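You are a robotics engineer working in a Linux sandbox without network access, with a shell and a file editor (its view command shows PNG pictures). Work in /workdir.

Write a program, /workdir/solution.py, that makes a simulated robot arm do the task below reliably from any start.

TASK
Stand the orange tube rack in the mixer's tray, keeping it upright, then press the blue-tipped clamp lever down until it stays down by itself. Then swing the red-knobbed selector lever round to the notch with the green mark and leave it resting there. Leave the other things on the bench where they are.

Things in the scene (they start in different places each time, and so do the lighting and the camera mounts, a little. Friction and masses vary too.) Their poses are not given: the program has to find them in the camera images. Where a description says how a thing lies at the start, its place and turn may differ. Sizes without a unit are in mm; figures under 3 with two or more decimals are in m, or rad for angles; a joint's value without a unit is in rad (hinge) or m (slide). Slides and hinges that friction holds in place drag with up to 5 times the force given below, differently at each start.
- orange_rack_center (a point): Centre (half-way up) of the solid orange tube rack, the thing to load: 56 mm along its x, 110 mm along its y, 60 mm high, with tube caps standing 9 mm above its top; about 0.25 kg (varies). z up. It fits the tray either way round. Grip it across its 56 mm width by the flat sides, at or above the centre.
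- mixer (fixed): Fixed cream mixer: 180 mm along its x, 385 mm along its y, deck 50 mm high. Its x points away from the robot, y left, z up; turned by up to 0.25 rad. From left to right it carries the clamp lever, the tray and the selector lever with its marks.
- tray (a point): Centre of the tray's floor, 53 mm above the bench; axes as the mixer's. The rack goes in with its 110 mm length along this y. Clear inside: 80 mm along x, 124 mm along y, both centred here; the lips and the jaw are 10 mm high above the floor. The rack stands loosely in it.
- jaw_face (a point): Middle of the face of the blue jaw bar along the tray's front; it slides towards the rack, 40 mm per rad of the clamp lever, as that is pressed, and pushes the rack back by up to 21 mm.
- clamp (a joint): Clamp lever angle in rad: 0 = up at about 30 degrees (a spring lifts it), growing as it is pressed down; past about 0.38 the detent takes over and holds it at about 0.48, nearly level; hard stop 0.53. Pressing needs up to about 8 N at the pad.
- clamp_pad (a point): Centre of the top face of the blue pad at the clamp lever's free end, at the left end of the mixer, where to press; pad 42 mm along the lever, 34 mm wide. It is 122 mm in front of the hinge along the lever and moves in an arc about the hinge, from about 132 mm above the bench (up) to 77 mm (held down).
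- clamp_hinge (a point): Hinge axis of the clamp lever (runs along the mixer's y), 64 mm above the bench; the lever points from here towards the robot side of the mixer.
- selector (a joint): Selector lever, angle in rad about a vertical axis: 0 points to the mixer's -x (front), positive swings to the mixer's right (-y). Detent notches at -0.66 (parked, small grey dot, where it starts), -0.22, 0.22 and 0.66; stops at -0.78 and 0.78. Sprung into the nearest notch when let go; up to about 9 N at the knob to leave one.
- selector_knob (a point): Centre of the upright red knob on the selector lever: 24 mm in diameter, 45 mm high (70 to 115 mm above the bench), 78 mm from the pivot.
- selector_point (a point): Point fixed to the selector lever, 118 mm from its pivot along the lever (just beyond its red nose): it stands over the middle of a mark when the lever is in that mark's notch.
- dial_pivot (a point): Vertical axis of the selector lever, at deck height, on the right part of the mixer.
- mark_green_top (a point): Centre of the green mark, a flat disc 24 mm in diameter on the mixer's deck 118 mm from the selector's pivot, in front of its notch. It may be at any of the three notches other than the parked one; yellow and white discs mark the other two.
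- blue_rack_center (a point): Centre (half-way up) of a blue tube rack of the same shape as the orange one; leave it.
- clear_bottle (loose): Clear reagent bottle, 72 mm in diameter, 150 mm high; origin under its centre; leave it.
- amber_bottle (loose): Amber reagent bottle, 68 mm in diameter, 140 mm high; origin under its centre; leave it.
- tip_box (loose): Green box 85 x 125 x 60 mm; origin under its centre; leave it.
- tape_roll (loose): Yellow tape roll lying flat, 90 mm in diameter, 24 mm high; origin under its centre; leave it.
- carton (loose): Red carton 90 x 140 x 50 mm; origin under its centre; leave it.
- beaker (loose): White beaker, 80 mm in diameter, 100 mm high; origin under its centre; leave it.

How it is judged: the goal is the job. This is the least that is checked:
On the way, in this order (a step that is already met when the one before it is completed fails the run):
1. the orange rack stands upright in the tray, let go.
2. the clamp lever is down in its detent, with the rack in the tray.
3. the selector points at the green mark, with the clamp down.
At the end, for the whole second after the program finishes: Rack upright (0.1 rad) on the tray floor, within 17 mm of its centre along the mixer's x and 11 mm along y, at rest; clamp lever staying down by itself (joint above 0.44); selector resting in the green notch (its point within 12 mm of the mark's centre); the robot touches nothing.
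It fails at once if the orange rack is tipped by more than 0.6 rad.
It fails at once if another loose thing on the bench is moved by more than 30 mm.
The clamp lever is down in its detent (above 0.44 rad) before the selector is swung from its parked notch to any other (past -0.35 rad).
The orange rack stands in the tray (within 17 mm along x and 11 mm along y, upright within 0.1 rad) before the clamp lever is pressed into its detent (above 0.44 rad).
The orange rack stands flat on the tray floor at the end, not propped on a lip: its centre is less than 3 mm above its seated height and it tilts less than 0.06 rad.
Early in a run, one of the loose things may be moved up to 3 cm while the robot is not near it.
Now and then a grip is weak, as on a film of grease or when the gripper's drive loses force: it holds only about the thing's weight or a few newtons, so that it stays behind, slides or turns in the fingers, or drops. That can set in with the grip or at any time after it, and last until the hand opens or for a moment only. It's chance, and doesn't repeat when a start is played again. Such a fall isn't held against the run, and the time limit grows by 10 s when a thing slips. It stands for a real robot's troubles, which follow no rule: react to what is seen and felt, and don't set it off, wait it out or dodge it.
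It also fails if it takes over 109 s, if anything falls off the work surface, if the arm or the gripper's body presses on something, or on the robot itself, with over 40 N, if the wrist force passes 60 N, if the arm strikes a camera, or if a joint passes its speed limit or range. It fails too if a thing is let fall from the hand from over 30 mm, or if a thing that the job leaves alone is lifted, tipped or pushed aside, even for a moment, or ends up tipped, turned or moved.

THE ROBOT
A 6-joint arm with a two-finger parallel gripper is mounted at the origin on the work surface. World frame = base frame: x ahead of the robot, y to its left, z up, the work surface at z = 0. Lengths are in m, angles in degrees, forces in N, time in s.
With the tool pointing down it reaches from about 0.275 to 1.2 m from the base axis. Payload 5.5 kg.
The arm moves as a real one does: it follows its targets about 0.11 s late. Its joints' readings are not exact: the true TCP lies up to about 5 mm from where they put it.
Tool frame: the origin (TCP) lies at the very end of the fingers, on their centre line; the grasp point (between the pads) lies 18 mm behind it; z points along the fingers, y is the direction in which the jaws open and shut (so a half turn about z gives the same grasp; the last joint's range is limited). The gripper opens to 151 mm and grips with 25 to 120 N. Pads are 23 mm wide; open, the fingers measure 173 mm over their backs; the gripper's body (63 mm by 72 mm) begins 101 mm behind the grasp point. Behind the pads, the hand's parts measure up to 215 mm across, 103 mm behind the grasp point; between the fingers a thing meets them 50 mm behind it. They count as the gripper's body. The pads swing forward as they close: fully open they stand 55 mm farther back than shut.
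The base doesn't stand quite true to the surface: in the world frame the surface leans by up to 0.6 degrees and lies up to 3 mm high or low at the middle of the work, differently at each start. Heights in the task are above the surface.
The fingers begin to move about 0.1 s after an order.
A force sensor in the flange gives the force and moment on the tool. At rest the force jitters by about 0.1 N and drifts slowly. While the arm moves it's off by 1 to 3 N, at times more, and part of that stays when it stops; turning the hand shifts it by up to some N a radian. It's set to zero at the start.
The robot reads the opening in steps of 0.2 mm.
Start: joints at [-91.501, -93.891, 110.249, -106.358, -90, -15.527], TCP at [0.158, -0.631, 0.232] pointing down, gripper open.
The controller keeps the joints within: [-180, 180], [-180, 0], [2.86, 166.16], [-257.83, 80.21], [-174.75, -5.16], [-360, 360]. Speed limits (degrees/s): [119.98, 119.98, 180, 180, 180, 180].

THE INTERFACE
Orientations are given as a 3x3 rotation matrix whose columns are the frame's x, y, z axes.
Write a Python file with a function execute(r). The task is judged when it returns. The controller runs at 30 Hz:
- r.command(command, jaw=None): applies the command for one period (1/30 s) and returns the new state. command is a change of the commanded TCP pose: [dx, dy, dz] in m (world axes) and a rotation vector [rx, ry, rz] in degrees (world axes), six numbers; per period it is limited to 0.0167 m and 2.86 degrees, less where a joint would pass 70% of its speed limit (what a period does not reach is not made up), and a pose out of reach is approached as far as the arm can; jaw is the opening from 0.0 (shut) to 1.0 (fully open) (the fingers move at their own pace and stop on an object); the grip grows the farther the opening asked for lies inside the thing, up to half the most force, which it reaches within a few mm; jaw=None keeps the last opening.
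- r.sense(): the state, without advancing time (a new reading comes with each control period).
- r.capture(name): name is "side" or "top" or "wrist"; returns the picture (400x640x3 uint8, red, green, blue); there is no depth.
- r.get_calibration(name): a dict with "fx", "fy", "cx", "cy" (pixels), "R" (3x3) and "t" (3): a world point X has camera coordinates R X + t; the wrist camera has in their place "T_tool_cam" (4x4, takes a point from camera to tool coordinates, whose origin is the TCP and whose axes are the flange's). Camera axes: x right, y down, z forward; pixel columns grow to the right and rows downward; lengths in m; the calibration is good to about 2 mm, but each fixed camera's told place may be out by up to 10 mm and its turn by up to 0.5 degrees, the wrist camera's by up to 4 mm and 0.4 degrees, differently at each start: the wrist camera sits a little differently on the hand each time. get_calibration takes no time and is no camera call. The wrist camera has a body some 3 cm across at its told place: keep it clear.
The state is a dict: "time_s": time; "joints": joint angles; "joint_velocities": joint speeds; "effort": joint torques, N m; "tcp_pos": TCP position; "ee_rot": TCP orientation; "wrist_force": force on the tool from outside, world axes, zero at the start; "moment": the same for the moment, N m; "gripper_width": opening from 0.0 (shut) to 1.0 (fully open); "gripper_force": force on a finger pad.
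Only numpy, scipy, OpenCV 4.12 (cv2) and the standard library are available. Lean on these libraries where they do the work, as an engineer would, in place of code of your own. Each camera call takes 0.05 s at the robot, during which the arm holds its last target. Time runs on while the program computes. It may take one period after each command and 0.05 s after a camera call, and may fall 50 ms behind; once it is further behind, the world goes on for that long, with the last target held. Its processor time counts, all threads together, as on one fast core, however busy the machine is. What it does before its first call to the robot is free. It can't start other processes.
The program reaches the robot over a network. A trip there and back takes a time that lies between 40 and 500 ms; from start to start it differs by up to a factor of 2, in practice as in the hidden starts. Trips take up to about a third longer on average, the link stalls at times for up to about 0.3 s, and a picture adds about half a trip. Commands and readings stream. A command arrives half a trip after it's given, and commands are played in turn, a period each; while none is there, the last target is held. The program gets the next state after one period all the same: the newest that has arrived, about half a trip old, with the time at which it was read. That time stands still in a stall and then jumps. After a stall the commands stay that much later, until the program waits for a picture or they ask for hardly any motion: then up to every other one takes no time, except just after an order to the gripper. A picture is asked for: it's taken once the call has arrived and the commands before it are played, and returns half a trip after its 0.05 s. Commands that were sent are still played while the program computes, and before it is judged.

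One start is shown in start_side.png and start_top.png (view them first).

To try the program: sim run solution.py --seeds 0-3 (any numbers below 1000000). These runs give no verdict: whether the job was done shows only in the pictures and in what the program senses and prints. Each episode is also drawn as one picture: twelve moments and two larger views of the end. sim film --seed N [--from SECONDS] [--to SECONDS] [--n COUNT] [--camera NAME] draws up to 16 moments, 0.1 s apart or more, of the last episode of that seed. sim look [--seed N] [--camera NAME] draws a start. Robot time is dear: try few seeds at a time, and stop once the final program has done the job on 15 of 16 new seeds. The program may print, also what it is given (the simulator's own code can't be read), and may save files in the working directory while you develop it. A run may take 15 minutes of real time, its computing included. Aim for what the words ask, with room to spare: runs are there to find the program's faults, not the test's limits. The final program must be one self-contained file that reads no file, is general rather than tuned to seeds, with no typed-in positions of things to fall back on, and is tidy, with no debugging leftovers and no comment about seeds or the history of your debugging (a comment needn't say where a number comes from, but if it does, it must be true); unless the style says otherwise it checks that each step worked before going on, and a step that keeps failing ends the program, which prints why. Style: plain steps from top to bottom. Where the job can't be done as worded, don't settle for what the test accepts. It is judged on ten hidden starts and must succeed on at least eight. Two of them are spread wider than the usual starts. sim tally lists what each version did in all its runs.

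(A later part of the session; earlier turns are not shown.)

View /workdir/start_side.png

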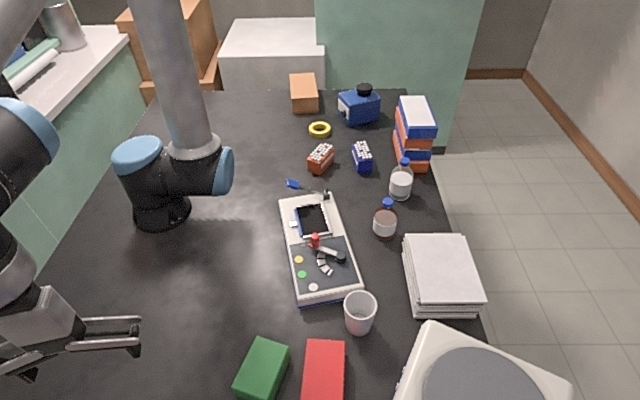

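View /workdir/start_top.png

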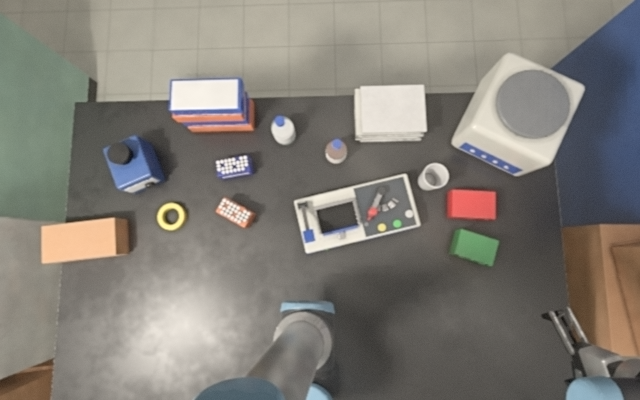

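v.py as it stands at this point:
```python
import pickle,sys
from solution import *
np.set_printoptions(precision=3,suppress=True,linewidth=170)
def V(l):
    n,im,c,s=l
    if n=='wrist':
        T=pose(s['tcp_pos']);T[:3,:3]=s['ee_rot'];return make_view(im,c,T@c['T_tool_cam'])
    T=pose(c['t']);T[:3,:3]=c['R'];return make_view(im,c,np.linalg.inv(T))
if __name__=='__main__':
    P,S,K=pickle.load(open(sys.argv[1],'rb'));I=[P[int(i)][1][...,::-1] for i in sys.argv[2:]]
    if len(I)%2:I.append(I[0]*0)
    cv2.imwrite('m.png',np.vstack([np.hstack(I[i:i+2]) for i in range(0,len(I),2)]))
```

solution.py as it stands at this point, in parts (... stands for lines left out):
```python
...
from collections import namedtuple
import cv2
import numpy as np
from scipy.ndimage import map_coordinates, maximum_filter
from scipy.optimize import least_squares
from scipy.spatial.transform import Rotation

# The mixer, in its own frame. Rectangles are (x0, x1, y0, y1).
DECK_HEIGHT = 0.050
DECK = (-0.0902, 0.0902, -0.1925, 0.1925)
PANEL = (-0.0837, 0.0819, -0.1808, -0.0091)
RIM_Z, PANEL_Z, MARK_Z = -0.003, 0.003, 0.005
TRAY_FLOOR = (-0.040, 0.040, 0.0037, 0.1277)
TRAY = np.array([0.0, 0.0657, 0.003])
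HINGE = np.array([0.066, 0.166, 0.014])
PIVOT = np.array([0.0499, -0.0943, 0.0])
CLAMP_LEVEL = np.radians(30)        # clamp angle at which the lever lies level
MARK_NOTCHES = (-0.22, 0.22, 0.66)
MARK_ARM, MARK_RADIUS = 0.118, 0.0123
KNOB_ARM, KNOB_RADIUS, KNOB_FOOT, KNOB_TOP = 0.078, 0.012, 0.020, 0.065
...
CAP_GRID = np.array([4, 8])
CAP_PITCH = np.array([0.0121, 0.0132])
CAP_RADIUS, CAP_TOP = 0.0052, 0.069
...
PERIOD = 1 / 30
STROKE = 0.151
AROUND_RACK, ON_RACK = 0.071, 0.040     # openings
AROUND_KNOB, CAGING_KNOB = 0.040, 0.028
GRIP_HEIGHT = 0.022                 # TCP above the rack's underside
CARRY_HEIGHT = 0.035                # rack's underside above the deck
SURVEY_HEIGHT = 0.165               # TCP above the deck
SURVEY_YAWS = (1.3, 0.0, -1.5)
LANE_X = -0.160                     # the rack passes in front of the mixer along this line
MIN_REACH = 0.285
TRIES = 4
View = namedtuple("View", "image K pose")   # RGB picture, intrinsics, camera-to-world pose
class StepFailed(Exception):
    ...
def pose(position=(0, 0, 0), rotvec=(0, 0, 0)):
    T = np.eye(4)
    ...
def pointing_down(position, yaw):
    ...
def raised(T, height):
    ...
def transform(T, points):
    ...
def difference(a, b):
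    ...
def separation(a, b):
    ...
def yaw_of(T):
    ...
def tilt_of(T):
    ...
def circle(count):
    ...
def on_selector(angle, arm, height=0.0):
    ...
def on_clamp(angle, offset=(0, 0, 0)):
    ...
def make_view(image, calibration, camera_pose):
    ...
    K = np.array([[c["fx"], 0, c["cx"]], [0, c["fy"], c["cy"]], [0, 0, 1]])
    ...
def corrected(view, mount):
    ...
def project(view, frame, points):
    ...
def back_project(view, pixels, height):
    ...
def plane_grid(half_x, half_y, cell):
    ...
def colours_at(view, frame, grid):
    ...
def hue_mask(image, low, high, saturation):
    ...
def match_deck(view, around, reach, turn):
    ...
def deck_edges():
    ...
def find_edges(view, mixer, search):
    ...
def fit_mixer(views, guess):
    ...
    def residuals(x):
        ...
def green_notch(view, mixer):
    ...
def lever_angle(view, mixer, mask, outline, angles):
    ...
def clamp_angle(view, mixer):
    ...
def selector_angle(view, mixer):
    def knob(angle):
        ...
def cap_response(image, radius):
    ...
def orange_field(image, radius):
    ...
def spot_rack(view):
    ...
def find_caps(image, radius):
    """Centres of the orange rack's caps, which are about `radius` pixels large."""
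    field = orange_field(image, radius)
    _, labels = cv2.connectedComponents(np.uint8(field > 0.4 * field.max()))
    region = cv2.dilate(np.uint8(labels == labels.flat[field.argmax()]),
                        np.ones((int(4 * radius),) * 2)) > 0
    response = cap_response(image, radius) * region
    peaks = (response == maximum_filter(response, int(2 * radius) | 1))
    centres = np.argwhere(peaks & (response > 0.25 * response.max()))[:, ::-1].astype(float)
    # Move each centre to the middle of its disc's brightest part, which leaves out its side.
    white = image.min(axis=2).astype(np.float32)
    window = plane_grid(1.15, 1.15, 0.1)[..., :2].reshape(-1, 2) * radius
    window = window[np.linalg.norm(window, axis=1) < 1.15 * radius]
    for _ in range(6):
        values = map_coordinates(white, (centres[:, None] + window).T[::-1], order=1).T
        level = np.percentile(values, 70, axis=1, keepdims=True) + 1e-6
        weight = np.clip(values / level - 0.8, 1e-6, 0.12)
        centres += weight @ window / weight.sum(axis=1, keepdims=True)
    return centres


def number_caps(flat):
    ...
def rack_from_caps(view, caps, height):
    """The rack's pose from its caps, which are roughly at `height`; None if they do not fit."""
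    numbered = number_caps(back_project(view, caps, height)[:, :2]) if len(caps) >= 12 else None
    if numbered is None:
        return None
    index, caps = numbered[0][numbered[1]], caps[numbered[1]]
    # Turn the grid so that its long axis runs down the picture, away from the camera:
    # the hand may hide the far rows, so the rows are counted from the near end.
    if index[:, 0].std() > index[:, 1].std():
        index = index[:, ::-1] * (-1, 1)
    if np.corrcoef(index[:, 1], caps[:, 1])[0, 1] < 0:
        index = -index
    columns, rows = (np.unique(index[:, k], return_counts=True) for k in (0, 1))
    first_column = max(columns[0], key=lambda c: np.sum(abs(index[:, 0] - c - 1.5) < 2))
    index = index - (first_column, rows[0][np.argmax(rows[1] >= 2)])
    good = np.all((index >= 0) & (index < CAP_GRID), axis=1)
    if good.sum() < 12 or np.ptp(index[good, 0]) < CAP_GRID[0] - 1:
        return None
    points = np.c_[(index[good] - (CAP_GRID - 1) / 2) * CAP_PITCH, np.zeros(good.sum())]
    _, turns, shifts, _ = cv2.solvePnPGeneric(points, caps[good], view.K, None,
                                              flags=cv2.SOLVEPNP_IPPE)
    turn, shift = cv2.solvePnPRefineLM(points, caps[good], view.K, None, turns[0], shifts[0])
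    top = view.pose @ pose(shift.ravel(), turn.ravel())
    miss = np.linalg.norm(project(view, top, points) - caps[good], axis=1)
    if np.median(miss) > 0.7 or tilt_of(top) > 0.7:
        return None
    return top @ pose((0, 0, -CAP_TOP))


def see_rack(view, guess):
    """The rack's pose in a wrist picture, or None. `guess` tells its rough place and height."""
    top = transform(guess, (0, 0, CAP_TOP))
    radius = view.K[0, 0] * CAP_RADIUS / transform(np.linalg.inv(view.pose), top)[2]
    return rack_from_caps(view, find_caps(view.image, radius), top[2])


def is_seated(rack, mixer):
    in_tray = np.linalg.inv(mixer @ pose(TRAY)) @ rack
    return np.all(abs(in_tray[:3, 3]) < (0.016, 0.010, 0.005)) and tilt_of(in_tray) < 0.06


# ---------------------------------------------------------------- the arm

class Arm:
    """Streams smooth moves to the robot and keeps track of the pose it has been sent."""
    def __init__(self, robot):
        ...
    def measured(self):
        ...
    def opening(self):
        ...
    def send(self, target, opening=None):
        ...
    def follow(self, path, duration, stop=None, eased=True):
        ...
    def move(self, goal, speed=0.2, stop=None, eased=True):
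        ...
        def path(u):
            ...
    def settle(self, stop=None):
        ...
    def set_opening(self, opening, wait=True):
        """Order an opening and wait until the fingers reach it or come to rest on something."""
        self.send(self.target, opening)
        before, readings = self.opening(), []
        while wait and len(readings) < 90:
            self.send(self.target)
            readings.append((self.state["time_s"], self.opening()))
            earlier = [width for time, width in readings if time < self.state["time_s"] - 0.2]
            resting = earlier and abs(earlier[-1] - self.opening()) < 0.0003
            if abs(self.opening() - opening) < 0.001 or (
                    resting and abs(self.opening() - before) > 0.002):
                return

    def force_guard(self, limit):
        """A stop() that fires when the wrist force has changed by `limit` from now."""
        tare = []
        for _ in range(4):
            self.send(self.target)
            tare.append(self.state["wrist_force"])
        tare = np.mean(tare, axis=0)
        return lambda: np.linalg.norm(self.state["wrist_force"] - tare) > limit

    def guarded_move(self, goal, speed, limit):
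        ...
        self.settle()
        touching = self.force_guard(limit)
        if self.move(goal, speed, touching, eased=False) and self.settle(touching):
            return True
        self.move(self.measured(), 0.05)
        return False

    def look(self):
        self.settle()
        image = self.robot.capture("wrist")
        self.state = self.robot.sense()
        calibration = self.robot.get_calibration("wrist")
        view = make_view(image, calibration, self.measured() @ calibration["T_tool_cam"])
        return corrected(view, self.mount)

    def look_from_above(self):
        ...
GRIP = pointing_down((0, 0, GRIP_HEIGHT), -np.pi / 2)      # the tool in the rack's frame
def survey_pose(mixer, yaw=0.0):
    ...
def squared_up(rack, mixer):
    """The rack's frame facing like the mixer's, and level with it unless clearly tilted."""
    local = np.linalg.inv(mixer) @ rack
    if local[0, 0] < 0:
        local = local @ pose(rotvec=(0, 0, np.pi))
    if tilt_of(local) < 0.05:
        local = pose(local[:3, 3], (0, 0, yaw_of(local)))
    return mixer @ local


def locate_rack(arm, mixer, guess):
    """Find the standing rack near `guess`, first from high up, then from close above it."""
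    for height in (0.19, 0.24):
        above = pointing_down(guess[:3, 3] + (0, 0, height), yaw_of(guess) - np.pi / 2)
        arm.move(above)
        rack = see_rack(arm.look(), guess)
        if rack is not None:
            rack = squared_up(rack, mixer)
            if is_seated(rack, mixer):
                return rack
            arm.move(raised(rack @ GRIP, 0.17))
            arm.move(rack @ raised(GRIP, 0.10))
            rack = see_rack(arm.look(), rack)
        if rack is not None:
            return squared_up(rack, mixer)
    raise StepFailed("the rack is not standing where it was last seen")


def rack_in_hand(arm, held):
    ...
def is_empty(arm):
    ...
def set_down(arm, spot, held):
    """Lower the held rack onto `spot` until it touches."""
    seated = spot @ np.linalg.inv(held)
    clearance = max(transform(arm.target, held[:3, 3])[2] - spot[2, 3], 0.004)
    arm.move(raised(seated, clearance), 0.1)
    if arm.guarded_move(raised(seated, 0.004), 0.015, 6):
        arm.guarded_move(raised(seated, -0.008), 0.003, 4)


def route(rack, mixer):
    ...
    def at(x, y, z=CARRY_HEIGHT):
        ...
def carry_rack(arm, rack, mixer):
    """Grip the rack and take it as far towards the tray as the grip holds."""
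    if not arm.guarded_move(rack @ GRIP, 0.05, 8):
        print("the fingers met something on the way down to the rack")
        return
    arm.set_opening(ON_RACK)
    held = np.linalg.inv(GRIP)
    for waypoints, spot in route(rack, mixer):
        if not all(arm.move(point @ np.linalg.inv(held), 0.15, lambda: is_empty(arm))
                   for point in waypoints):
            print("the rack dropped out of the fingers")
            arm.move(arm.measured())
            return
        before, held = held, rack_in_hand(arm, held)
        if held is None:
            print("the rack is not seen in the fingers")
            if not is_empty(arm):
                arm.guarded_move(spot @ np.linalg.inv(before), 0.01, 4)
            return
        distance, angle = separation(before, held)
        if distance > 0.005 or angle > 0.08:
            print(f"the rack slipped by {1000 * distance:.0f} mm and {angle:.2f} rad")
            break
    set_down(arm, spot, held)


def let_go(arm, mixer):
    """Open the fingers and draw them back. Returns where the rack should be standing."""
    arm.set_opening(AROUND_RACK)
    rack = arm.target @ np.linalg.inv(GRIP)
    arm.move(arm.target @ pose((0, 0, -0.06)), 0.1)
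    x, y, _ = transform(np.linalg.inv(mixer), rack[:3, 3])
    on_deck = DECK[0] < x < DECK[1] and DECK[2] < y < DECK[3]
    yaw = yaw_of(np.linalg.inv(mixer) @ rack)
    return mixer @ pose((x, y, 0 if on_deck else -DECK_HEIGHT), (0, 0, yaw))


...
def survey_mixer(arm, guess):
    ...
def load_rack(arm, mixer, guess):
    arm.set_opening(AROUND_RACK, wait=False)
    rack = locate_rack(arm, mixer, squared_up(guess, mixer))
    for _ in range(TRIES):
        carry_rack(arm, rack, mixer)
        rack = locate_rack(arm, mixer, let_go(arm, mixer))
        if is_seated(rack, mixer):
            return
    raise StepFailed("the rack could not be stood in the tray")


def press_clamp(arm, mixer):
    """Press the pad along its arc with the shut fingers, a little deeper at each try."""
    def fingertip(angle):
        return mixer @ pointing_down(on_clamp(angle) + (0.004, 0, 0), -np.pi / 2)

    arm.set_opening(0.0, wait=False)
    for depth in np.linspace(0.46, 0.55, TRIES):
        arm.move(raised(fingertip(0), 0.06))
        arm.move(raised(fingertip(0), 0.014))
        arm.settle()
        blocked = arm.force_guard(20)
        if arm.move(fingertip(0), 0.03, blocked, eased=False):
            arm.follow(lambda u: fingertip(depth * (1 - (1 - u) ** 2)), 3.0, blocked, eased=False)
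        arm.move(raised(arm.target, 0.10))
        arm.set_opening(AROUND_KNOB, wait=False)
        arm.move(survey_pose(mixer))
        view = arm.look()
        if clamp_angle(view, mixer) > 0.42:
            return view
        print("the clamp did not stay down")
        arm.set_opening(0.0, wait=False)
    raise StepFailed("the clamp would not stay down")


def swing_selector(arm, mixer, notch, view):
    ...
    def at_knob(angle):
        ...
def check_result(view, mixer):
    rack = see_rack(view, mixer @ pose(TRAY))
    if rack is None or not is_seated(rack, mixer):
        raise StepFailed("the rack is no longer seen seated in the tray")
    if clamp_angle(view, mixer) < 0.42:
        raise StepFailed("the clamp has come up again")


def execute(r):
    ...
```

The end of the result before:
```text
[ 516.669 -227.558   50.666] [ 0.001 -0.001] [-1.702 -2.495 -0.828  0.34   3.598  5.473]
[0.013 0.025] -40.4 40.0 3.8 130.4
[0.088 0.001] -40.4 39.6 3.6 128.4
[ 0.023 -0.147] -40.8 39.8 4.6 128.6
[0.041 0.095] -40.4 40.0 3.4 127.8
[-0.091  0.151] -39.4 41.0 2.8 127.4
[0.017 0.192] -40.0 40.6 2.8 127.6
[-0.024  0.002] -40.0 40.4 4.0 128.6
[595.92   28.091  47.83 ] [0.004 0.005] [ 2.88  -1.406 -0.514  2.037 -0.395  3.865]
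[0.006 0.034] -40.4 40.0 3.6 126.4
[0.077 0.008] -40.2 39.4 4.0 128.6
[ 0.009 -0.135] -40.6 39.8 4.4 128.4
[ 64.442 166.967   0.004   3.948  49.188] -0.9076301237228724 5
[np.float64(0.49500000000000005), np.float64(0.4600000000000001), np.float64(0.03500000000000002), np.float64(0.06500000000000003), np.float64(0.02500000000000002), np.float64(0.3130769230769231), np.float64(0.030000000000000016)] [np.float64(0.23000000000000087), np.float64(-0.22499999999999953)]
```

```bash
cd /workdir; python3 - <<'E'
s=open('solution.py').read()
def rep(a,b):
    global s
    assert s.count(a)==1,a
    s=s.replace(a,b)
rep("(-0.040, 0.040, 0.0037, 0.1277)","(-0.040, 0.040, 0.004, 0.128)");rep("0.0657, 0.003","0.066, 0.003")
rep('''        local = pose(local[:3, 3], (0, 0, yaw_of(local)))''','''        top = transform(local, (0, 0, CAP_TOP))
        local = pose(top - (0, 0, CAP_TOP), (0, 0, yaw_of(local)))''')
rep('''            if is_seated(rack, mixer):
                return rack
            arm.move(raised(rack @ GRIP, 0.17))
            arm.move(rack @ raised(GRIP, 0.10))
''','''            arm.move(raised(rack @ GRIP, 0.17))
            arm.move(rack @ raised(GRIP, 0.09))
''')
rep('''        rack = locate_rack(arm, mixer, let_go(arm, mixer))
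        if is_seated(rack, mixer):
            return
''','''        guess = let_go(arm, mixer)
        rack = see_rack(arm.look(), guess)
        if rack is not None and is_seated(rack, mixer):
            return
        rack = locate_rack(arm, mixer, guess)
        if is_seated(rack, mixer):
            return
''')
rep("arm.move(arm.target @ pose((0, 0, -0.06)), 0.1)","arm.move(arm.target @ pose((0, 0, -0.08)), 0.1)")
rep('''def is_seated(rack, mixer):
    in_tray = np.linalg.inv(mixer @ pose(TRAY)) @ rack
    return np.all(abs(in_tray[:3, 3]) < (0.016, 0.010, 0.005)) and tilt_of(in_tray) < 0.06
''','''def is_seated(rack, mixer, max_tilt=0.05):
    """Propped on a lip, the rack would lean by 0.09 rad or more."""
    in_tray = np.linalg.inv(mixer @ pose(TRAY)) @ rack
    return np.all(abs(in_tray[:3, 3]) < (0.016, 0.010, 0.007)) and tilt_of(in_tray) < max_tilt
''')
rep("    if rack is None or not is_seated(rack, mixer):\n        raise","    if rack is None or not is_seated(rack, mixer, max_tilt=0.08):\n        raise")
a=s.index('    seated = spot @ np.linalg.inv(held)');b=s.index('def route')
s=s[:a]+'''    clearance = (arm.target @ held)[2, 3] - spot[2, 3]
    if clearance > 0.015:
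        arm.move(raised(spot @ np.linalg.inv(held), clearance), 0.1)
    seated = raised(arm.target, -clearance)
    if clearance < 0.004 or arm.guarded_move(raised(seated, 0.004), 0.015, 6):
        arm.guarded_move(raised(seated, -0.010), 0.004, 4)


'''+s[b:]
rep('"""Lower the held rack onto `spot` until it touches."""','"""Line the held rack up with `spot`, unless it already hangs too low, and lower it."""')
rep('''    if not arm.guarded_move(rack @ GRIP, 0.05, 8):''','''    if not arm.guarded_move(rack @ GRIP, 0.04, 8):''')
rep('''        arm.move(raised(fingertip(0), 0.06))
''','''        arm.move(raised(fingertip(0), 0.05))
''')
open('solution.py','w').write(s)
E
cat solution.py wrap.txt > dbg.py; sim run dbg.py --seeds 2-5
```

```text
seed 2: ran (66.82 s, 1.25 s of it while the program computed)
  peaks (forces smoothed over 0.04 s; joint_speed as a share of its limit): {'wrist_N': 39.03, 'joint_speed': 0.54}
  printed:
    9.1 fit_mixer [ 434.8 -227.5   44.9] z[ 0.001 -0.003] yaw-0.211[ 0.4 -3.7 -1.1 -1.1 -5.  -1. ]
    9.1 green_notch 0.22
    13.0 see_rack [  7.3 458.  -52. ] z[-0.015 -0.001] yaw1.362
    14.8 see_rack [  7.  457.5 -50.5] z[-0.014  0.004] yaw1.362
    17.7 guarded_move True 0.0
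    19.7 see_rack [  5.9 457.3 -50.2] z[-0.011  0.003] yaw1.359
    19.7 rack_in_hand [ -0.5  -0.  -17.6] z[0.001 0.012] yaw-0.003 w55.3 F20
    the rack slipped by 18 mm and 0.01 rad
    21.1 guarded_move False 8.0
    23.4 see_rack [  6.5 457.  -50.8] z[-0.013  0.004] yaw1.359
    24.9 see_rack [  6.7 457.2 -51.9] z[-0.014  0.002] yaw1.360
    26.7 see_rack [  6.5 457.  -50.7] z[-0.012  0.004] yaw1.359
    29.6 guarded_move True -0.0
    31.8 see_rack [  4.9 456.5 -32.9] z[-0.005  0.006] yaw1.358
    31.8 rack_in_hand [-0.8  0.2  0.1] z[0.005 0.007] yaw-0.001 w54.9 F64
    37.0 see_rack [-160.2    1.9   30.5] z[-0.004 -0.01 ] yaw0.000
    37.0 rack_in_hand [-0.9  1.9 -1.2] z[ 0.001 -0.003] yaw-0.001 w54.9 F64
    39.3 see_rack [-0.4  0.1 31.7] z[ 0.003 -0.   ] yaw0.001
    39.3 rack_in_hand [-1.1  1.9 -1.2] z[ 0.003 -0.003] yaw0.000 w54.9 F64
    42.1 guarded_move True 0.0
    43.8 guarded_move False 9.7
    46.3 see_rack [ 0.6 -2.  -0.1] z[-0.004  0.006] yaw-0.002
    54.9 clamp_angle 0.49
    54.9 selector_angle -0.665
    58.8 guarded_move True 0.0
    65.3 selector_angle 0.225
    65.3 see_rack [ 6.1 -2.1 -1.7] z[0.014 0.   ] yaw0.001
    65.3 clamp_angle 0.49
    done: rack seated, clamp down, selector at the green mark
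    d/run_8883.pkl
seed 3: ran (53.33 s, 0.72 s of it while the program computed)
  peaks (forces smoothed over 0.04 s; joint_speed as a share of its limit): {'wrist_N': 29.68, 'joint_speed': 0.53}
  printed:
    9.1 fit_mixer [ 567.9 -144.6   46.5] z[-0.007  0.001] yaw0.034[-0.1 -0.1 -0.   1.   0.9  2.8]
    9.1 green_notch 0.66
    12.3 see_rack [-102.7  304.4  -53.3] z[-0.004 -0.004] yaw-1.118
    14.2 see_rack [-103.3  304.8  -52.6] z[-0.007 -0.005] yaw-1.117
    17.2 guarded_move True -0.0
    19.2 see_rack [-103.1  307.   -35.5] z[-0.012 -0.025] yaw-1.115
    19.2 rack_in_hand [-1.9  1.9 -0.7] z[ 0.017 -0.022] yaw0.003 w54.9 F63
    23.3 see_rack [-158.7   -1.    32.5] z[-0.021  0.011] yaw-0.001
    23.3 rack_in_hand [-0.3  0.7 -0.1] z[-0.004 -0.011] yaw0.001 w54.9 F63
    25.4 see_rack [-1.  -0.6 32.3] z[0.013 0.005] yaw-0.000
    25.4 rack_in_hand [-1.1 -0.   0.5] z[ 0.008 -0.005] yaw0.001 w54.9 F63
    28.4 guarded_move True 0.0
    29.9 guarded_move False 10.7
    32.2 see_rack [-0.4  3.4 -1.1] z[ 0.013 -0.045] yaw-0.002
    40.8 clamp_angle 0.476
    40.8 selector_angle -0.655
    44.6 guarded_move True 0.0
    51.8 selector_angle 0.66
    51.8 see_rack [ 6.2 -0.2 -1.9] z[ 0.011 -0.008] yaw3.141
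    51.8 clamp_angle 0.476
    done: rack seated, clamp down, selector at the green mark
    d/run_7695.pkl
seed 4: ran (62.16 s, 1.18 s of it while the program computed)
  peaks (forces smoothed over 0.04 s; joint_speed as a share of its limit): {'wrist_N': 25.24, 'joint_speed': 0.55}
  printed:
    8.4 fit_mixer [517.3 -45.   47.6] z[0.003 0.004] yaw-0.219[ 0.7  0.3  0.1  2.3 -2.6  9. ]
    8.4 green_notch -0.22
    11.2 see_rack [-12.7 297.2 -54.7] z[-0.012  0.004] yaw0.612
    12.9 see_rack [-13.9 297.2 -53.5] z[-0.005  0.006] yaw0.612
    15.7 guarded_move True 0.0
    17.3 see_rack [-15.5 297.1 -35.3] z[-0.001  0.006] yaw0.611
    17.3 rack_in_hand [-0.9  0.2  0.4] z[0.002 0.005] yaw-0.001 w54.9 F64
    21.2 see_rack [-158.5    0.4   31.2] z[-0.026 -0.006] yaw0.000
    21.2 rack_in_hand [ 0.9  0.6 -0.1] z[-0.024 -0.   ] yaw-0.000 w54.9 F64
    23.1 see_rack [-0.6 -0.6 31.9] z[0.005 0.008] yaw0.001
    23.1 rack_in_hand [ 0.5 -0.   0.1] z[-0.02   0.007] yaw0.000 w54.9 F64
    25.9 guarded_move True 0.0
    27.4 guarded_move False 10.3
    29.3 see_rack [ 0.7  4.3 -2.5] z[-0.025 -0.052] yaw-0.002
    30.7 see_rack [ 0.1  0.9 -3. ] z[-0.007 -0.015] yaw0.001
    32.1 see_rack [ 1.   4.7 -3. ] z[-0.026 -0.059] yaw-0.002
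    35.1 guarded_move True 0.0
    36.9 see_rack [-1.3 -0.2 34. ] z[-0.005  0.009] yaw0.002
    36.9 rack_in_hand [-1.9 -4.6  2.5] z[0.021 0.068] yaw0.003 w54.9 F63
    the rack slipped by 6 mm and 0.07 rad
    40.0 guarded_move True 0.0
    41.6 guarded_move False 10.1
    43.6 see_rack [ 2.   3.9 -2.2] z[-0.018 -0.045] yaw-0.005
    52.0 clamp_angle 0.49
    52.0 selector_angle -0.67
    55.6 guarded_move True 0.0
    60.7 selector_angle -0.235
    60.7 see_rack [ 6.5 -1.4 -2. ] z[0.012 0.004] yaw0.001
    60.7 clamp_angle 0.49
    done: rack seated, clamp down, selector at the green mark
    d/run_89582.pkl
seed 5: ran (77.77 s, 1.07 s of it while the program computed)
  peaks (forces smoothed over 0.04 s; joint_speed as a share of its limit): {'wrist_N': 59.9, 'joint_speed': 0.48}
  printed:
    8.9 fit_mixer [488.9 -41.   44.8] z[ 0.    -0.002] yaw-0.115[-1.   1.6  0.6 -1.3 -1.1  1. ]
    8.9 green_notch 0.22
    11.8 see_rack [-15.5 315.7 -51.9] z[0.007 0.001] yaw-0.365
    13.6 see_rack [-15.9 314.4 -49.4] z[0.008 0.012] yaw-0.366
    16.4 guarded_move True 0.0
    18.2 see_rack [-16.1 316.1 -32.6] z[ 0.005 -0.008] yaw-0.368
    18.2 rack_in_hand [-0.9  0.7 -1. ] z[ 0.007 -0.006] yaw-0.002 w54.9 F64
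    22.2 see_rack [-159.8    0.7   31.5] z[-0.004 -0.004] yaw-0.000
    22.2 rack_in_hand [-0.6  1.3 -1.3] z[ 0.003 -0.009] yaw-0.002 w54.9 F64
    24.1 see_rack [-0.  -0.3 32.3] z[-0.003  0.001] yaw0.001
    24.1 rack_in_hand [-0.4  1.  -0.9] z[-0.    -0.008] yaw-0.001 w54.9 F64
    26.8 guarded_move True 0.0
    28.3 guarded_move False 11.0
    30.6 see_rack [ 1.1  5.2 -2.1] z[-0.017 -0.07 ] yaw-0.004
    32.1 see_rack [ 0.2  2.1 -2.2] z[ 0.001 -0.036] yaw-0.001
    33.6 see_rack [ 1.   5.3 -2.3] z[-0.015 -0.071] yaw-0.003
    36.6 guarded_move True 0.0
    38.6 see_rack [-0.5  0.6 34.3] z[ 0.002 -0.002] yaw0.001
    38.6 rack_in_hand [-1.3 -4.7  2.8] z[0.016 0.069] yaw0.003 w54.9 F63
    the rack slipped by 6 mm and 0.07 rad
    41.5 guarded_move True 0.0
    42.9 guarded_move False 10.6
    44.9 see_rack [ 1.1  4.1 -2. ] z[-0.009 -0.055] yaw-0.002
    46.4 see_rack [ 0.7  0.6 -1.8] z[ 0.002 -0.025] yaw-0.001
    48.0 see_rack [ 1.5  4.7 -2.3] z[-0.015 -0.07 ] yaw-0.003
    50.8 guarded_move True 0.0
    52.7 see_rack [-0.5  0.3 34.2] z[ 0.008 -0.005] yaw0.001
    52.7 rack_in_hand [-1.7 -4.4  2.7] z[0.022 0.065] yaw0.003 w54.9 F63
    the rack slipped by 5 mm and 0.07 rad
    55.7 guarded_move True 0.0
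    57.1 guarded_move False 10.9
    59.1 see_rack [ 1.4  3.8 -1.9] z[-0.01  -0.054] yaw-0.003
    60.5 see_rack [ 0.9  0.4 -1.9] z[ 0.003 -0.025] yaw-0.002
    62.2 see_rack [ 1.9  4.6 -2.3] z[-0.016 -0.071] yaw-0.005
    65.0 guarded_move True 0.0
    66.9 see_rack [-0.2  0.1 34.2] z[ 0.008 -0.006] yaw-0.000
    66.9 rack_in_hand [-1.8 -4.3  2.7] z[0.023 0.065] yaw0.003 w54.9 F63
    the rack slipped by 5 mm and 0.07 rad
    69.8 guarded_move True 0.0
    71.2 guarded_move False 10.9
    73.3 see_rack [  1.  -19.1   5.6] z[-0.001  0.038] yaw-0.001
    74.6 see_rack [ 1.   0.1 -1.7] z[ 0.001 -0.021] yaw-0.003
    76.3 see_rack [ -0.8 -15.6   0.2] z[0.025 0.017] yaw0.001
    stopped: the rack could not be stood in the tray
    d/run_5234.pkl
seed 2 drawn, picture: /workdir/pics/film_9_2.png
seed 3 drawn, picture: /workdir/pics/film_9_3.png
seed 4 drawn, picture: /workdir/pics/film_9_4.png
seed 5 drawn, picture: /workdir/pics/film_9_5.png
4 run
```

```bash
cd /workdir; cat > f.py <<'E'
from v import *
for f in sys.argv[1:]:
  P,S,K=pickle.load(open(f'd/run_{f}.pkl','rb'));print(f)
  t=np.array([x['time_s'] for x,_,_ in S]);F=np.array([x['wrist_force'] for x,_,_ in S])
  from scipy.ndimage import median_filter
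  d=np.linalg.norm(F-median_filter(F,(91,1)),axis=1)
  for i in np.nonzero((d==maximum_filter(d,45))&(d>9))[0]: print('  ',t[i].round(1),d[i].round(1),F[i].round(1),(transform(np.linalg.inv(K['m']),S[i][0]['tcp_pos'])*1e3).round(1),round(S[i][0]['gripper_width']*151,1))
E
python3 f.py 8883 7695 89582 5234
cat > t6.py <<'E'
from v import *
o=[]
for f,ids in (('5234',(5,8,9,10,11,12)),('89582',(9,10,11))):
  P,S,K=pickle.load(open(f'd/run_{f}.pkl','rb'))
  for i in ids:
    v=corrected(V(P[i]),K['mount']);tp=P[i][3]['tcp_pos'];z=.069 if i==5 else tp[2]+.047 if P[i][3]['gripper_width']<.4 else .117
    r=350*CAP_RADIUS/transform(np.linalg.inv(v.pose),[*tp[:2],z])[2];c=find_caps(v.image,r)
    im=cv2.resize(v.image,None,fx=2.5,fy=2.5,interpolation=cv2.INTER_CUBIC)
    for p in c: cv2.circle(im,np.int32((p*2.5+.75)*16),int(r*2.5*16),(255,0,0),1,cv2.LINE_AA,4)
    o.append(im[270:870,690:1010,::-1])
o.append(o[0]*0);cv2.imwrite('m.png',np.vstack([np.hstack(o[:5]),np.hstack(o[5:])]))
E
python3 t6.py
```

View /workdir/m.png

```text
8883
   18.2 25.9 [-10.3  -1.1  23.6] [  6.2 523.9 -25.4] 55.1
   30.0 33.2 [-10.   -4.1  31.3] [  5.6 523.4 -25.7] 55.5
   44.2 40.5 [-17.3   8.5  35.2] [ 1.  63.9 25.4] 54.9
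7695
   17.7 34.3 [-9.5  0.2 32.6] [-103.8  370.5  -27.6] 55.5
   30.1 32.6 [-11.9   6.8  28.6] [ 1.2 66.1 24.9] 54.9
89582
   27.5 17.5 [-7.3  5.8 15.5] [ 0.1 66.  24.8] 54.9
   35.5 12.6 [ 2.9  1.3 11.9] [ 0.7 69.4 22.3] 54.9
   41.8 29.0 [-12.5   7.7  25.2] [ 1.7 69.5 22.3] 54.9
5234
   16.8 33.9 [-7.  -0.8 32.5] [-15.4 381.2 -24.4] 55.8
   28.6 63.3 [-31.    5.3  53.6] [ 0.5 65.  26.6] 54.9
   37.0 46.7 [-23.2   3.   39.9] [ 0.7 69.7 22.7] 55.1
   43.1 50.4 [-23.1   3.3  43.9] [ 1.  69.2 22.9] 54.9
   51.2 39.0 [-12.1  -0.7  37. ] [ 1.1 69.2 22.7] 55.8
   57.3 38.4 [-16.8   1.   33.6] [ 1.3 69.  23.1] 54.9
   65.5 11.4 [ 9.9 -2.2  7.4] [ 1.6 68.9 23. ] 54.9
   71.4 35.9 [-16.2   0.3  31.4] [ 1.4 68.9 23.1] 54.9
```

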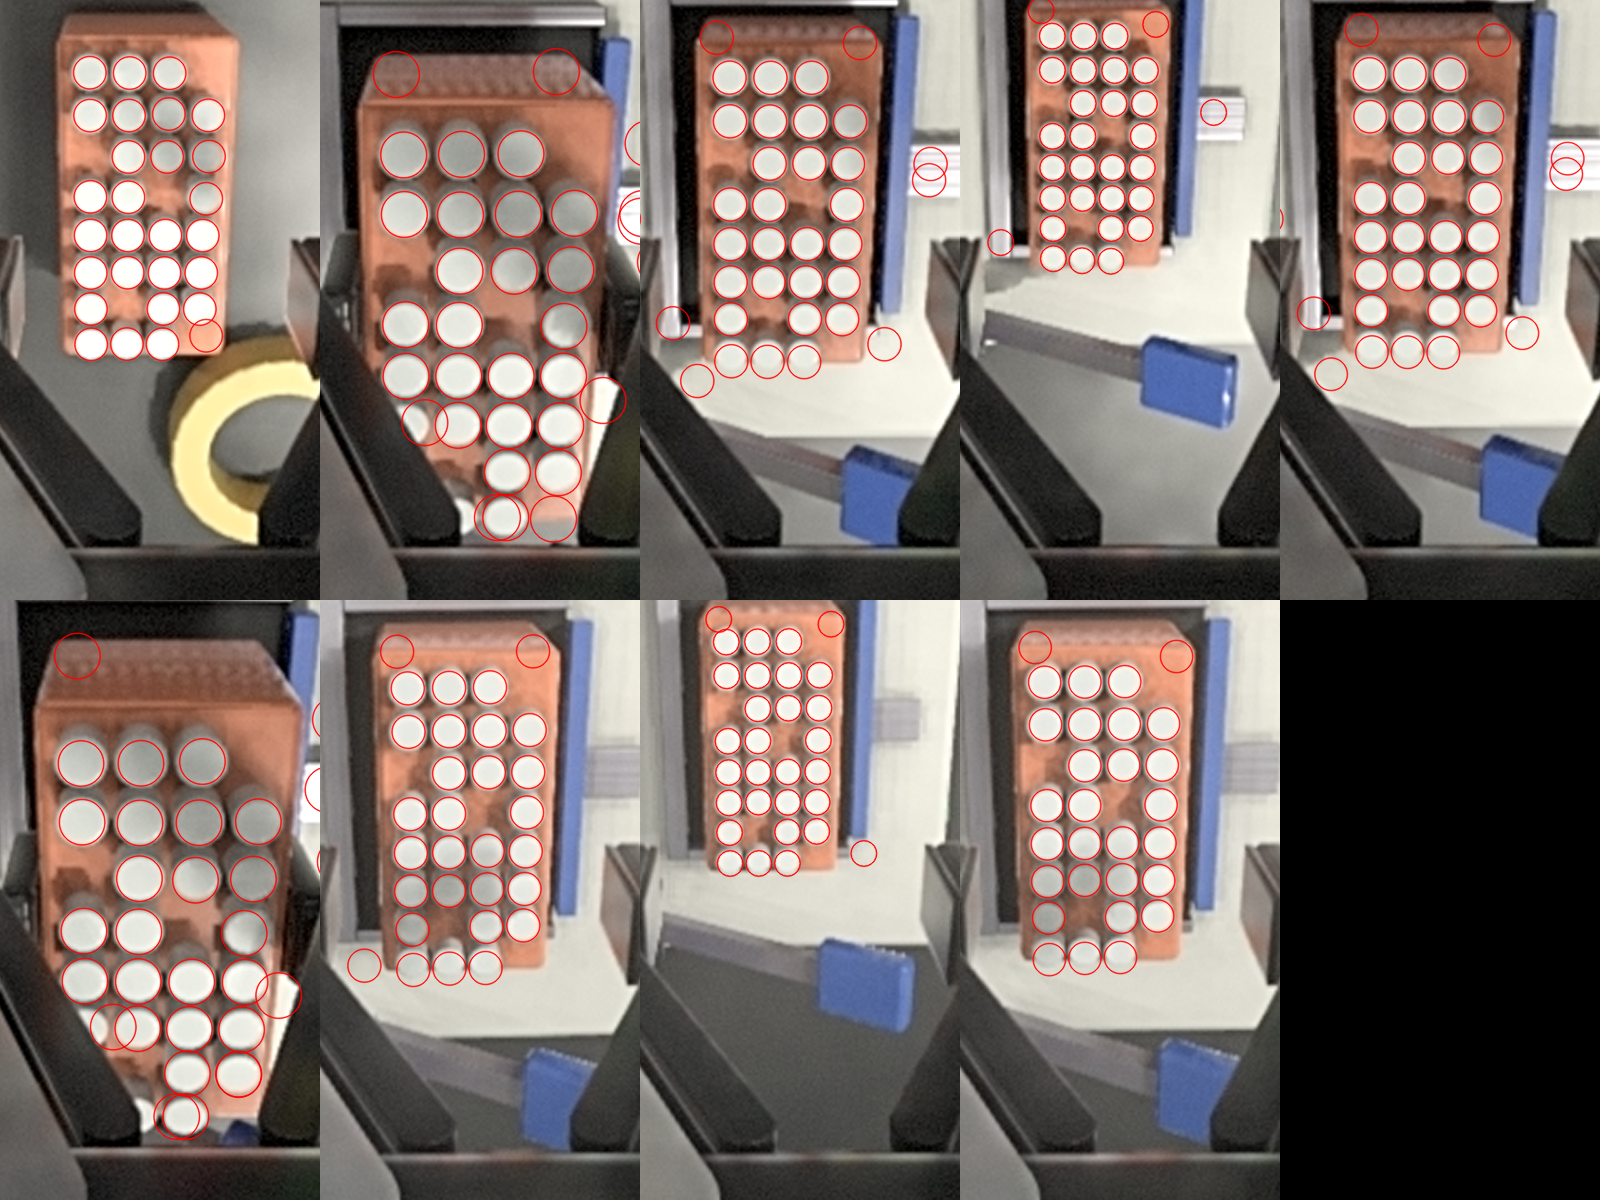

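```bash
cd /workdir; python3 -c "
from v import *
P,S,K=pickle.load(open('d/run_5234.pkl','rb'))
for x,c,j in S:
  t=x['time_s']
  if 16.35<t<17.45 or 28.1<t<29.2: print(round(t,2),x['tcp_pos']*1e3,x['wrist_force'].round(1),round(x['gripper_width']*151,1),round(x['gripper_force']),round(c[2]*1e3,2),j)"
```

```text
16.36 [517.381 339.451  22.155] [ 2.6 -0.5 -0.4] 71.0 0 0.0 None
16.39 [517.31  339.426  21.537] [ 2.8 -0.4 -0.5] 71.0 0 0.0 None
16.43 [517.308 339.423  21.229] [ 3.  -0.6 -0.2] 71.0 0 0.0 None
16.46 [517.341 339.435  21.097] [ 3.  -0.3  0. ] 71.0 0 0.0 0.26490066225165565
16.49 [517.382 339.444  21.049] [ 3.  -0.4  0.1] 71.0 0 0.0 None
16.52 [517.406 339.453  21.04 ] [ 3.  -0.6  0.2] 71.0 0 0.0 None
16.55 [517.426 339.465  21.038] [ 2.9 -0.5  0.3] 71.0 0 0.0 None
16.58 [517.441 339.473  21.043] [ 3.1 -0.5  0.1] 71.0 0 0.0 None
16.62 [517.448 339.471  21.045] [ 3.  -0.3  0.4] 71.0 0 0.0 None
16.66 [517.457 339.48   21.053] [ 2.9 -0.5  0.3] 71.0 0 0.0 None
16.68 [517.46  339.478  21.057] [ 2.8 -0.4  0.1] 71.0 0 0.0 None
16.71 [517.463 339.475  21.06 ] [ 3.1 -0.3  0.3] 71.0 0 0.0 None
16.73 [517.463 339.479  21.061] [ 3.  -0.5  0.3] 71.0 0 0.0 None
16.74 [517.467 339.476  21.065] [ 3.  -0.2  0.1] 70.4 0 0.0 None
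16.77 [517.474 339.479  21.069] [ 3.  -0.3  0. ] 65.9 0 0.0 None
16.84 [517.457 339.489  21.066] [-7.  -0.8 32.5] 55.8 23 0.0 None
16.88 [517.881 339.627  21.478] [ 4.4 -0.3 -1. ] 54.9 64 0.0 None
16.89 [517.812 339.591  21.394] [ 2.7 -0.6  2.7] 54.9 64 0.0 None
16.93 [517.821 339.587  21.391] [ 2.9 -0.6  5. ] 54.9 64 0.0 None
17.0 [517.816 339.586  21.387] [ 2.8 -0.5  4.5] 54.9 64 0.0 None
17.02 [517.823 339.586  21.393] [ 2.6 -0.7  4.7] 54.9 64 0.0 None
17.06 [517.817 339.583  21.386] [ 2.7 -0.6  4.8] 54.9 64 0.0 None
17.09 [517.815 339.583  21.39 ] [ 2.7 -0.5  4.8] 54.9 64 0.0 None
17.11 [517.818 339.586  21.389] [ 2.7 -0.6  4.6] 54.9 64 0.5 None
17.14 [517.817 339.584  21.388] [ 2.8 -0.7  4.8] 54.9 64 1.37 None
17.18 [517.819 339.586  21.391] [ 2.7 -0.5  4.7] 54.9 64 2.02 None
17.22 [517.817 339.589  21.391] [ 2.7 -0.6  4.7] 54.9 64 2.45 None
17.25 [517.822 339.589  21.394] [ 2.7 -0.6  4.9] 54.9 64 2.66 None
17.28 [517.819 339.59   21.389] [ 2.7 -0.5  4.6] 54.9 64 2.66 None
17.31 [517.82  339.584  21.388] [ 2.9 -0.7  4.6] 54.9 64 2.45 None
17.34 [517.815 339.585  21.393] [ 3.  -0.4  4.3] 54.9 64 2.02 None
17.38 [517.769 339.572  21.462] [ 3.5 -0.2 -0.4] 54.9 64 1.37 None
17.43 [517.314 339.417  21.943] [ 2.4 -0.5 -2.8] 54.9 64 0.5 None
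28.15 [496.615  23.714  72.023] [ 1.3 -0.1 -1.7] 54.9 64 -0.13 None
28.2 [496.628  23.653  71.867] [-0.9 -1.2  2.3] 54.9 64 -0.13 None
28.23 [496.635  23.6    71.794] [-2.7 -1.7  5.4] 54.9 64 0.45 None
28.27 [496.646  23.57   71.741] [-5.9 -0.3 11.2] 54.9 65 0.84 None
28.3 [496.661  23.56   71.714] [-8.5  0.2 15.5] 54.9 65 0.45 None
28.32 [496.678  23.553  71.697] [-10.4   0.6  18.7] 54.9 66 0.0 0.4701986754966887
28.36 [496.695  23.545  71.674] [-12.9   1.2  23.1] 54.9 66 0.0 None
28.4 [496.717  23.532  71.644] [-15.8   1.7  28.1] 54.9 66 0.0 None
28.43 [496.738  23.524  71.624] [-18.2   2.5  32.7] 54.9 67 0.0 None
28.47 [496.751  23.519  71.598] [-21.    2.9  36.7] 54.9 67 0.0 None
28.5 [496.77   23.512  71.576] [-23.3   3.7  41.1] 54.9 67 0.0 None
28.53 [496.785  23.505  71.553] [-26.    3.9  45.4] 54.9 68 0.0 None
28.56 [496.798  23.498  71.536] [-27.8   4.6  48.7] 54.9 68 0.0 None
28.59 [496.82   23.487  71.517] [-30.2   5.2  52.8] 54.9 69 0.0 None
28.62 [496.824  23.486  71.516] [-31.    5.3  53.6] 54.9 69 0.0 None
28.65 [496.804  23.488  71.588] [-25.7   4.1  43.2] 54.9 68 0.0 None
28.69 [496.664  23.532  71.709] [-12.4   0.8  18.3] 54.9 66 0.0 None
28.73 [496.689  23.565  71.804] [-2.  -0.4  3.9] 54.9 64 0.0 None
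28.75 [496.673  23.597  71.841] [-1.  -0.3  2.5] 54.9 64 0.0 None
28.75 [496.673  23.597  71.841] [-1.  -0.3  2.5] 54.9 64 0.0 None
28.78 [496.653  23.631  71.858] [ 1.2  0.4 -0.7] 56.4 1 0.0 None
28.82 [496.694  23.642  71.882] [ 1.2 -0.1  0.3] 61.3 0 0.0 None
28.89 [496.659  23.646  71.896] [ 1.3 -0.1  0.4] 70.6 0 0.0 None
28.93 [496.644  23.65   71.885] [ 1.2 -0.1  0.3] 71.0 0 0.41 None
28.97 [496.63   23.655  71.876] [1.4 0.  0.1] 71.0 0 1.17 None
29.0 [496.626  23.653  71.873] [ 1.2 -0.1  0. ] 71.0 0 1.86 None
29.03 [496.626  23.655  71.869] [ 1.3 -0.   0.3] 71.0 0 2.49 None
29.07 [496.623  23.657  71.865] [ 1.5 -0.1  0. ] 71.0 0 3.04 None
29.1 [496.629  23.652  71.873] [ 1.4  0.  -0.1] 71.0 0 3.53 None
29.13 [496.625  23.658  71.867] [ 1.5 -0.2  0.2] 71.0 0 3.95 None
29.17 [496.626  23.655  71.864] [ 1.4 -0.1  0.1] 71.0 0 4.29 None
29.18 [496.627  23.653  71.869] [ 1.3 -0.1  0. ] 71.0 0 4.57 None
```

```bash
cd /workdir; python3 - <<'E'
s=open('solution.py').read()
def rep(a,b):
    global s
    assert s.count(a)==1,a
    s=s.replace(a,b)
rep('''    centres = np.argwhere(peaks & (response > 0.25 * response.max()))[:, ::-1].astype(float)
''','''    peaks &= (response > 0.15 * response.max()) & (image.min(axis=2) > 0.75 * image.max(axis=2))
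    centres = np.argwhere(peaks)[:, ::-1].astype(float)
''')
a=s.index('    good = np.all((index >= 0)');b=s.index('def see_rack')
s=s[:a]+'''    # The farthest row is left out of the fit: it can blend into a light background.
    good = np.all((index >= 0) & (index < CAP_GRID - (0, 1)), axis=1)
    if good.sum() < 12 or np.ptp(index[good, 0]) < CAP_GRID[0] - 1:
        return None
    points = np.c_[(index[good] - (CAP_GRID - 1) / 2) * CAP_PITCH, np.zeros(good.sum())]
    _, turn, shift = cv2.solvePnP(points, caps[good], view.K, None, flags=cv2.SOLVEPNP_SQPNP)

    def misses(x):
        return (project(view, view.pose @ pose(x[:3], x[3:]), points) - caps[good]).ravel()
    fit = least_squares(misses, np.r_[shift, turn].ravel(), loss="cauchy", f_scale=0.15,
                        x_scale="jac")
    top = view.pose @ pose(fit.x[:3], fit.x[3:])
    if np.median(abs(fit.fun)) > 0.5 or tilt_of(top) > 0.7:
        return None
    return top @ pose((0, 0, -CAP_TOP))


'''+s[b:]
# gentle closing and touch-down
rep('''    def force_guard(''','''    def close_gently(self, opening):
        for width in np.arange(self.opening(), opening, -0.03 * PERIOD):
            self.send(self.target, width)
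        self.set_opening(opening)

    def force_guard(''')
rep('''    def look(self):''','''    def touch_down(self, clearance):
        """Descend until contact, which is expected after `clearance`.

        Contact is stiff and the readings come late, so the speed falls to a creep on the way.
        """
        self.settle()
        touching = self.force_guard(3.5)
        while clearance > -0.006 and not touching():
            step = np.clip(0.7 * (clearance - 0.001), 0.0012, 0.015) * PERIOD
            self.send(raised(self.target, -step))
            clearance -= step
        self.move(self.measured(), 0.05)

    def look(self):''')
rep("    arm.set_opening(ON_RACK)\n","    arm.close_gently(ON_RACK)\n")
a=s.index('    seated = raised(arm.target, -clearance)');b=s.index('def route')
s=s[:a]+"    arm.touch_down(clearance)\n\n\n"+s[b:]
rep("                arm.guarded_move(spot @ np.linalg.inv(before), 0.01, 4)\n","                set_down(arm, spot, before)\n")
rep('''            if abs(self.opening() - opening) < 0.001 or (
                    resting and abs(self.opening() - before) > 0.002):
                return''','''            under_way = abs(self.opening() - before) > 0.002 or len(readings) > 25
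            if abs(self.opening() - opening) < 0.001 or (resting and under_way):
                return''')
rep('''        for width in np.arange(self.opening(), opening, -0.03 * PERIOD):
            self.send(self.target, width)
        self.set_opening(opening)
''','''        for width in np.arange(self.opening(), opening, -0.03 * PERIOD):
            self.send(self.target, width)
        self.set_opening(opening)
''')
open('solution.py','w').write(s)
E
cat > t7.py <<'E'
from v import *
import time
for f in sys.argv[1:]:
  P,S,K=pickle.load(open(f'd/run_{f}.pkl','rb'));m=K['m'];print(f)
  for i in range(4,len(P)):
    v=corrected(V(P[i]),K['mount']);s=P[i][3];tp=s['tcp_pos'];l=transform(np.linalg.inv(m),tp);held=s['gripper_force']>5
    on=abs(l[0])<.09 and abs(l[1])<.15
    g=pose(tp-[0,0,.022]) if held else m@pose(TRAY) if on else pose(tp*[1,1,0]);t=time.process_time()
    k=see_rack(v,g)
    if k is None: print(i,None);continue
    k=np.linalg.inv(m@pose(TRAY))@k;print(' ',i,'held' if held else 'tray' if on else 'bench',(k[:3,3]*1e3).round(1),k[:2,2],round(time.process_time()-t,2))
  # press
  L=np.array([transform(np.linalg.inv(m),x['tcp_pos']) for x,_,_ in S]);i=np.nonzero((abs(L[:,1]-.166)<.003)&(L[:,2]<.097)&(np.array([x['gripper_width'] for x,_,_ in S])<.05))[0]
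  if len(i): i=i[:L[i,2].argmin()];print('press',[(int(L[j,2]*1e3),round(float(S[j][0]['wrist_force'][2]),1)) for j in i[::5]])
E
python3 t7.py 8883 7695 89582 5234
```

```text
8883
  4 bench [  7.8 458.1 -51.8] [-0.021 -0.002] 0.09
  5 bench [  7.1 457.5 -50.5] [-0.015  0.004] 0.1
  6 held [  5.9 457.5 -50. ] [-0.01 -0.  ] 0.12
  7 bench [  6.5 457.3 -51. ] [-0.014  0.001] 0.1
  8 bench [  7.5 457.2 -51.6] [-0.023  0.003] 0.1
  9 bench [  6.6 457.  -50.7] [-0.014  0.004] 0.1
  10 held [  5.2 457.  -32.5] [-0.007 -0.002] 0.11
  11 held [-159.4    0.8   31.5] [-0.013 -0.003] 0.12
  12 held [ 0.5 -0.8 32.6] [-0.008  0.007] 0.12
  13 tray [ 0.6 -2.  -0.1] [-0.004  0.006] 0.1
  14 tray [ 6.1 -2.5 -1.4] [0.013 0.004] 0.09
  15 tray [ 6.2 -2.3 -1.5] [0.014 0.002] 0.09
press [(96, -0.7), (95, 0.2), (95, 0.1), (95, 0.3), (93, 0.4), (89, -0.2), (84, 2.4), (80, 2.6), (75, 2.0), (71, 1.0), (65, 2.1), (61, 6.7), (57, 5.1), (53, 2.9), (49, 3.2), (46, 3.3), (43, 2.2), (40, 1.2), (37, 1.1), (35, 0.7), (34, 0.4), (32, 0.2), (31, 0.3), (30, 0.4), (29, 0.1)]
7695
  4 bench [-103.2  303.8  -53.1] [0.    0.003] 0.09
  5 bench [-103.8  304.3  -52.4] [-0.001  0.002] 0.1
  6 held [-104.2  305.3  -34.4] [-0.003 -0.006] 0.1
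  7 held [-158.8   -1.8   33.4] [-0.016  0.014] 0.11
  8 held [-0.4 -0.9 32.7] [0.006 0.007] 0.11
  9 tray [ 0.8 -1.4  0.4] [-0.003  0.015] 0.08
  10 tray [ 6.  -0.8 -2. ] [0.013 0.   ] 0.07
  11 tray [ 6.1 -0.8 -2. ] [0.013 0.001] 0.07
press [(96, -0.8), (95, -0.1), (95, -0.2), (95, 0.4), (92, 0.1), (88, -0.2), (84, 2.4), (78, 2.7), (75, 1.8), (69, 1.0), (65, 1.6), (60, 5.2), (56, 5.9), (52, 4.2), (48, 3.3), (45, 2.9), (42, 2.4), (39, 1.7), (37, 1.3), (35, 1.1), (34, 0.6), (32, 0.3), (31, 0.7), (30, 0.2), (30, -0.1)]
89582
  4 bench [-12.5 296.5 -54.4] [-0.013  0.014] 0.09
  5 bench [-13.7 296.9 -53.3] [-0.007  0.01 ] 0.07
  6 held [-15.5 297.2 -35.5] [-0.001  0.004] 0.08
  7 held [-160.6    0.4   31.4] [ 0.005 -0.005] 0.08
  8 held [-2.5 -0.6 32. ] [0.033 0.008] 0.08
  9 tray [-1.4 -1.1 -1. ] [0.007 0.014] 0.08
  10 tray [-0.4 -2.1 -1.7] [0.002 0.022] 0.07
  11 tray [-1.2 -1.3 -1.1] [0.007 0.016] 0.08
  12 held [-2.  -0.7 33.9] [0.005 0.016] 0.08
  13 tray [ 0.6 -0.4 -0.8] [0.004 0.007] 0.07
  14 tray [ 5.9 -2.6 -2. ] [0.021 0.019] 0.07
  15 tray [ 5.9 -2.4 -2. ] [0.021 0.018] 0.07
press [(96, -0.8), (95, 0.2), (95, 0.3), (95, 0.7), (91, 0.2), (87, 2.8), (81, 2.5), (76, 2.1), (72, 1.5), (67, 1.4), (63, 7.0), (59, 5.4), (55, 3.7), (52, 2.8), (47, 2.3), (45, 2.6), (42, 1.7), (39, 1.3), (37, 0.5), (35, -0.1), (33, 0.3), (32, 0.2), (31, 1.3), (30, 3.6)]
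5234
  4 bench [-15.8 315.4 -51.8] [0.01  0.004] 0.07
  5 bench [-15.4 315.2 -50.5] [0.002 0.005] 0.08
  6 held [-15.6 315.9 -32.5] [-0.003 -0.004] 0.09
  7 held [-159.9    0.4   31.6] [-0.004 -0.001] 0.1
  8 held [-0.2 -1.2 32.6] [-0.     0.011] 0.11
  9 tray [-0.1 -0.4 -0.3] [0.002 0.   ] 0.08
  10 tray [ 0.4 -1.2 -0.9] [-0.001  0.006] 0.07
  11 tray [-0.1 -0.3 -0.4] [ 0.002 -0.   ] 0.07
  12 held [-0.8  0.  34.6] [0.006 0.003] 0.08
  13 tray [ 0.4 -0.7 -0.2] [0.002 0.001] 0.07
  14 tray [ 0.7 -1.7 -0.9] [0.001 0.006] 0.07
  15 tray [ 0.4 -0.9 -0.4] [0.003 0.   ] 0.07
  16 held [-0.3 -0.6 34.6] [0.005 0.003] 0.09
  17 tray [ 0.7 -1.1 -0.1] [0.001 0.002] 0.07
  18 tray [ 1.1 -1.8 -1.1] [-0.     0.004] 0.07
  19 tray [ 0.7 -1.1 -0.3] [0.002 0.001] 0.07
  20 held [ 0.  -0.7 34.6] [0.005 0.003] 0.09
  21 tray [ 0.7 -1.  -0.1] [0.001 0.001] 0.08
  22 tray [ 1.2 -2.  -1. ] [-0.001  0.005] 0.07
  23 tray [ 0.7 -1.2 -0.4] [0.002 0.001] 0.08
```

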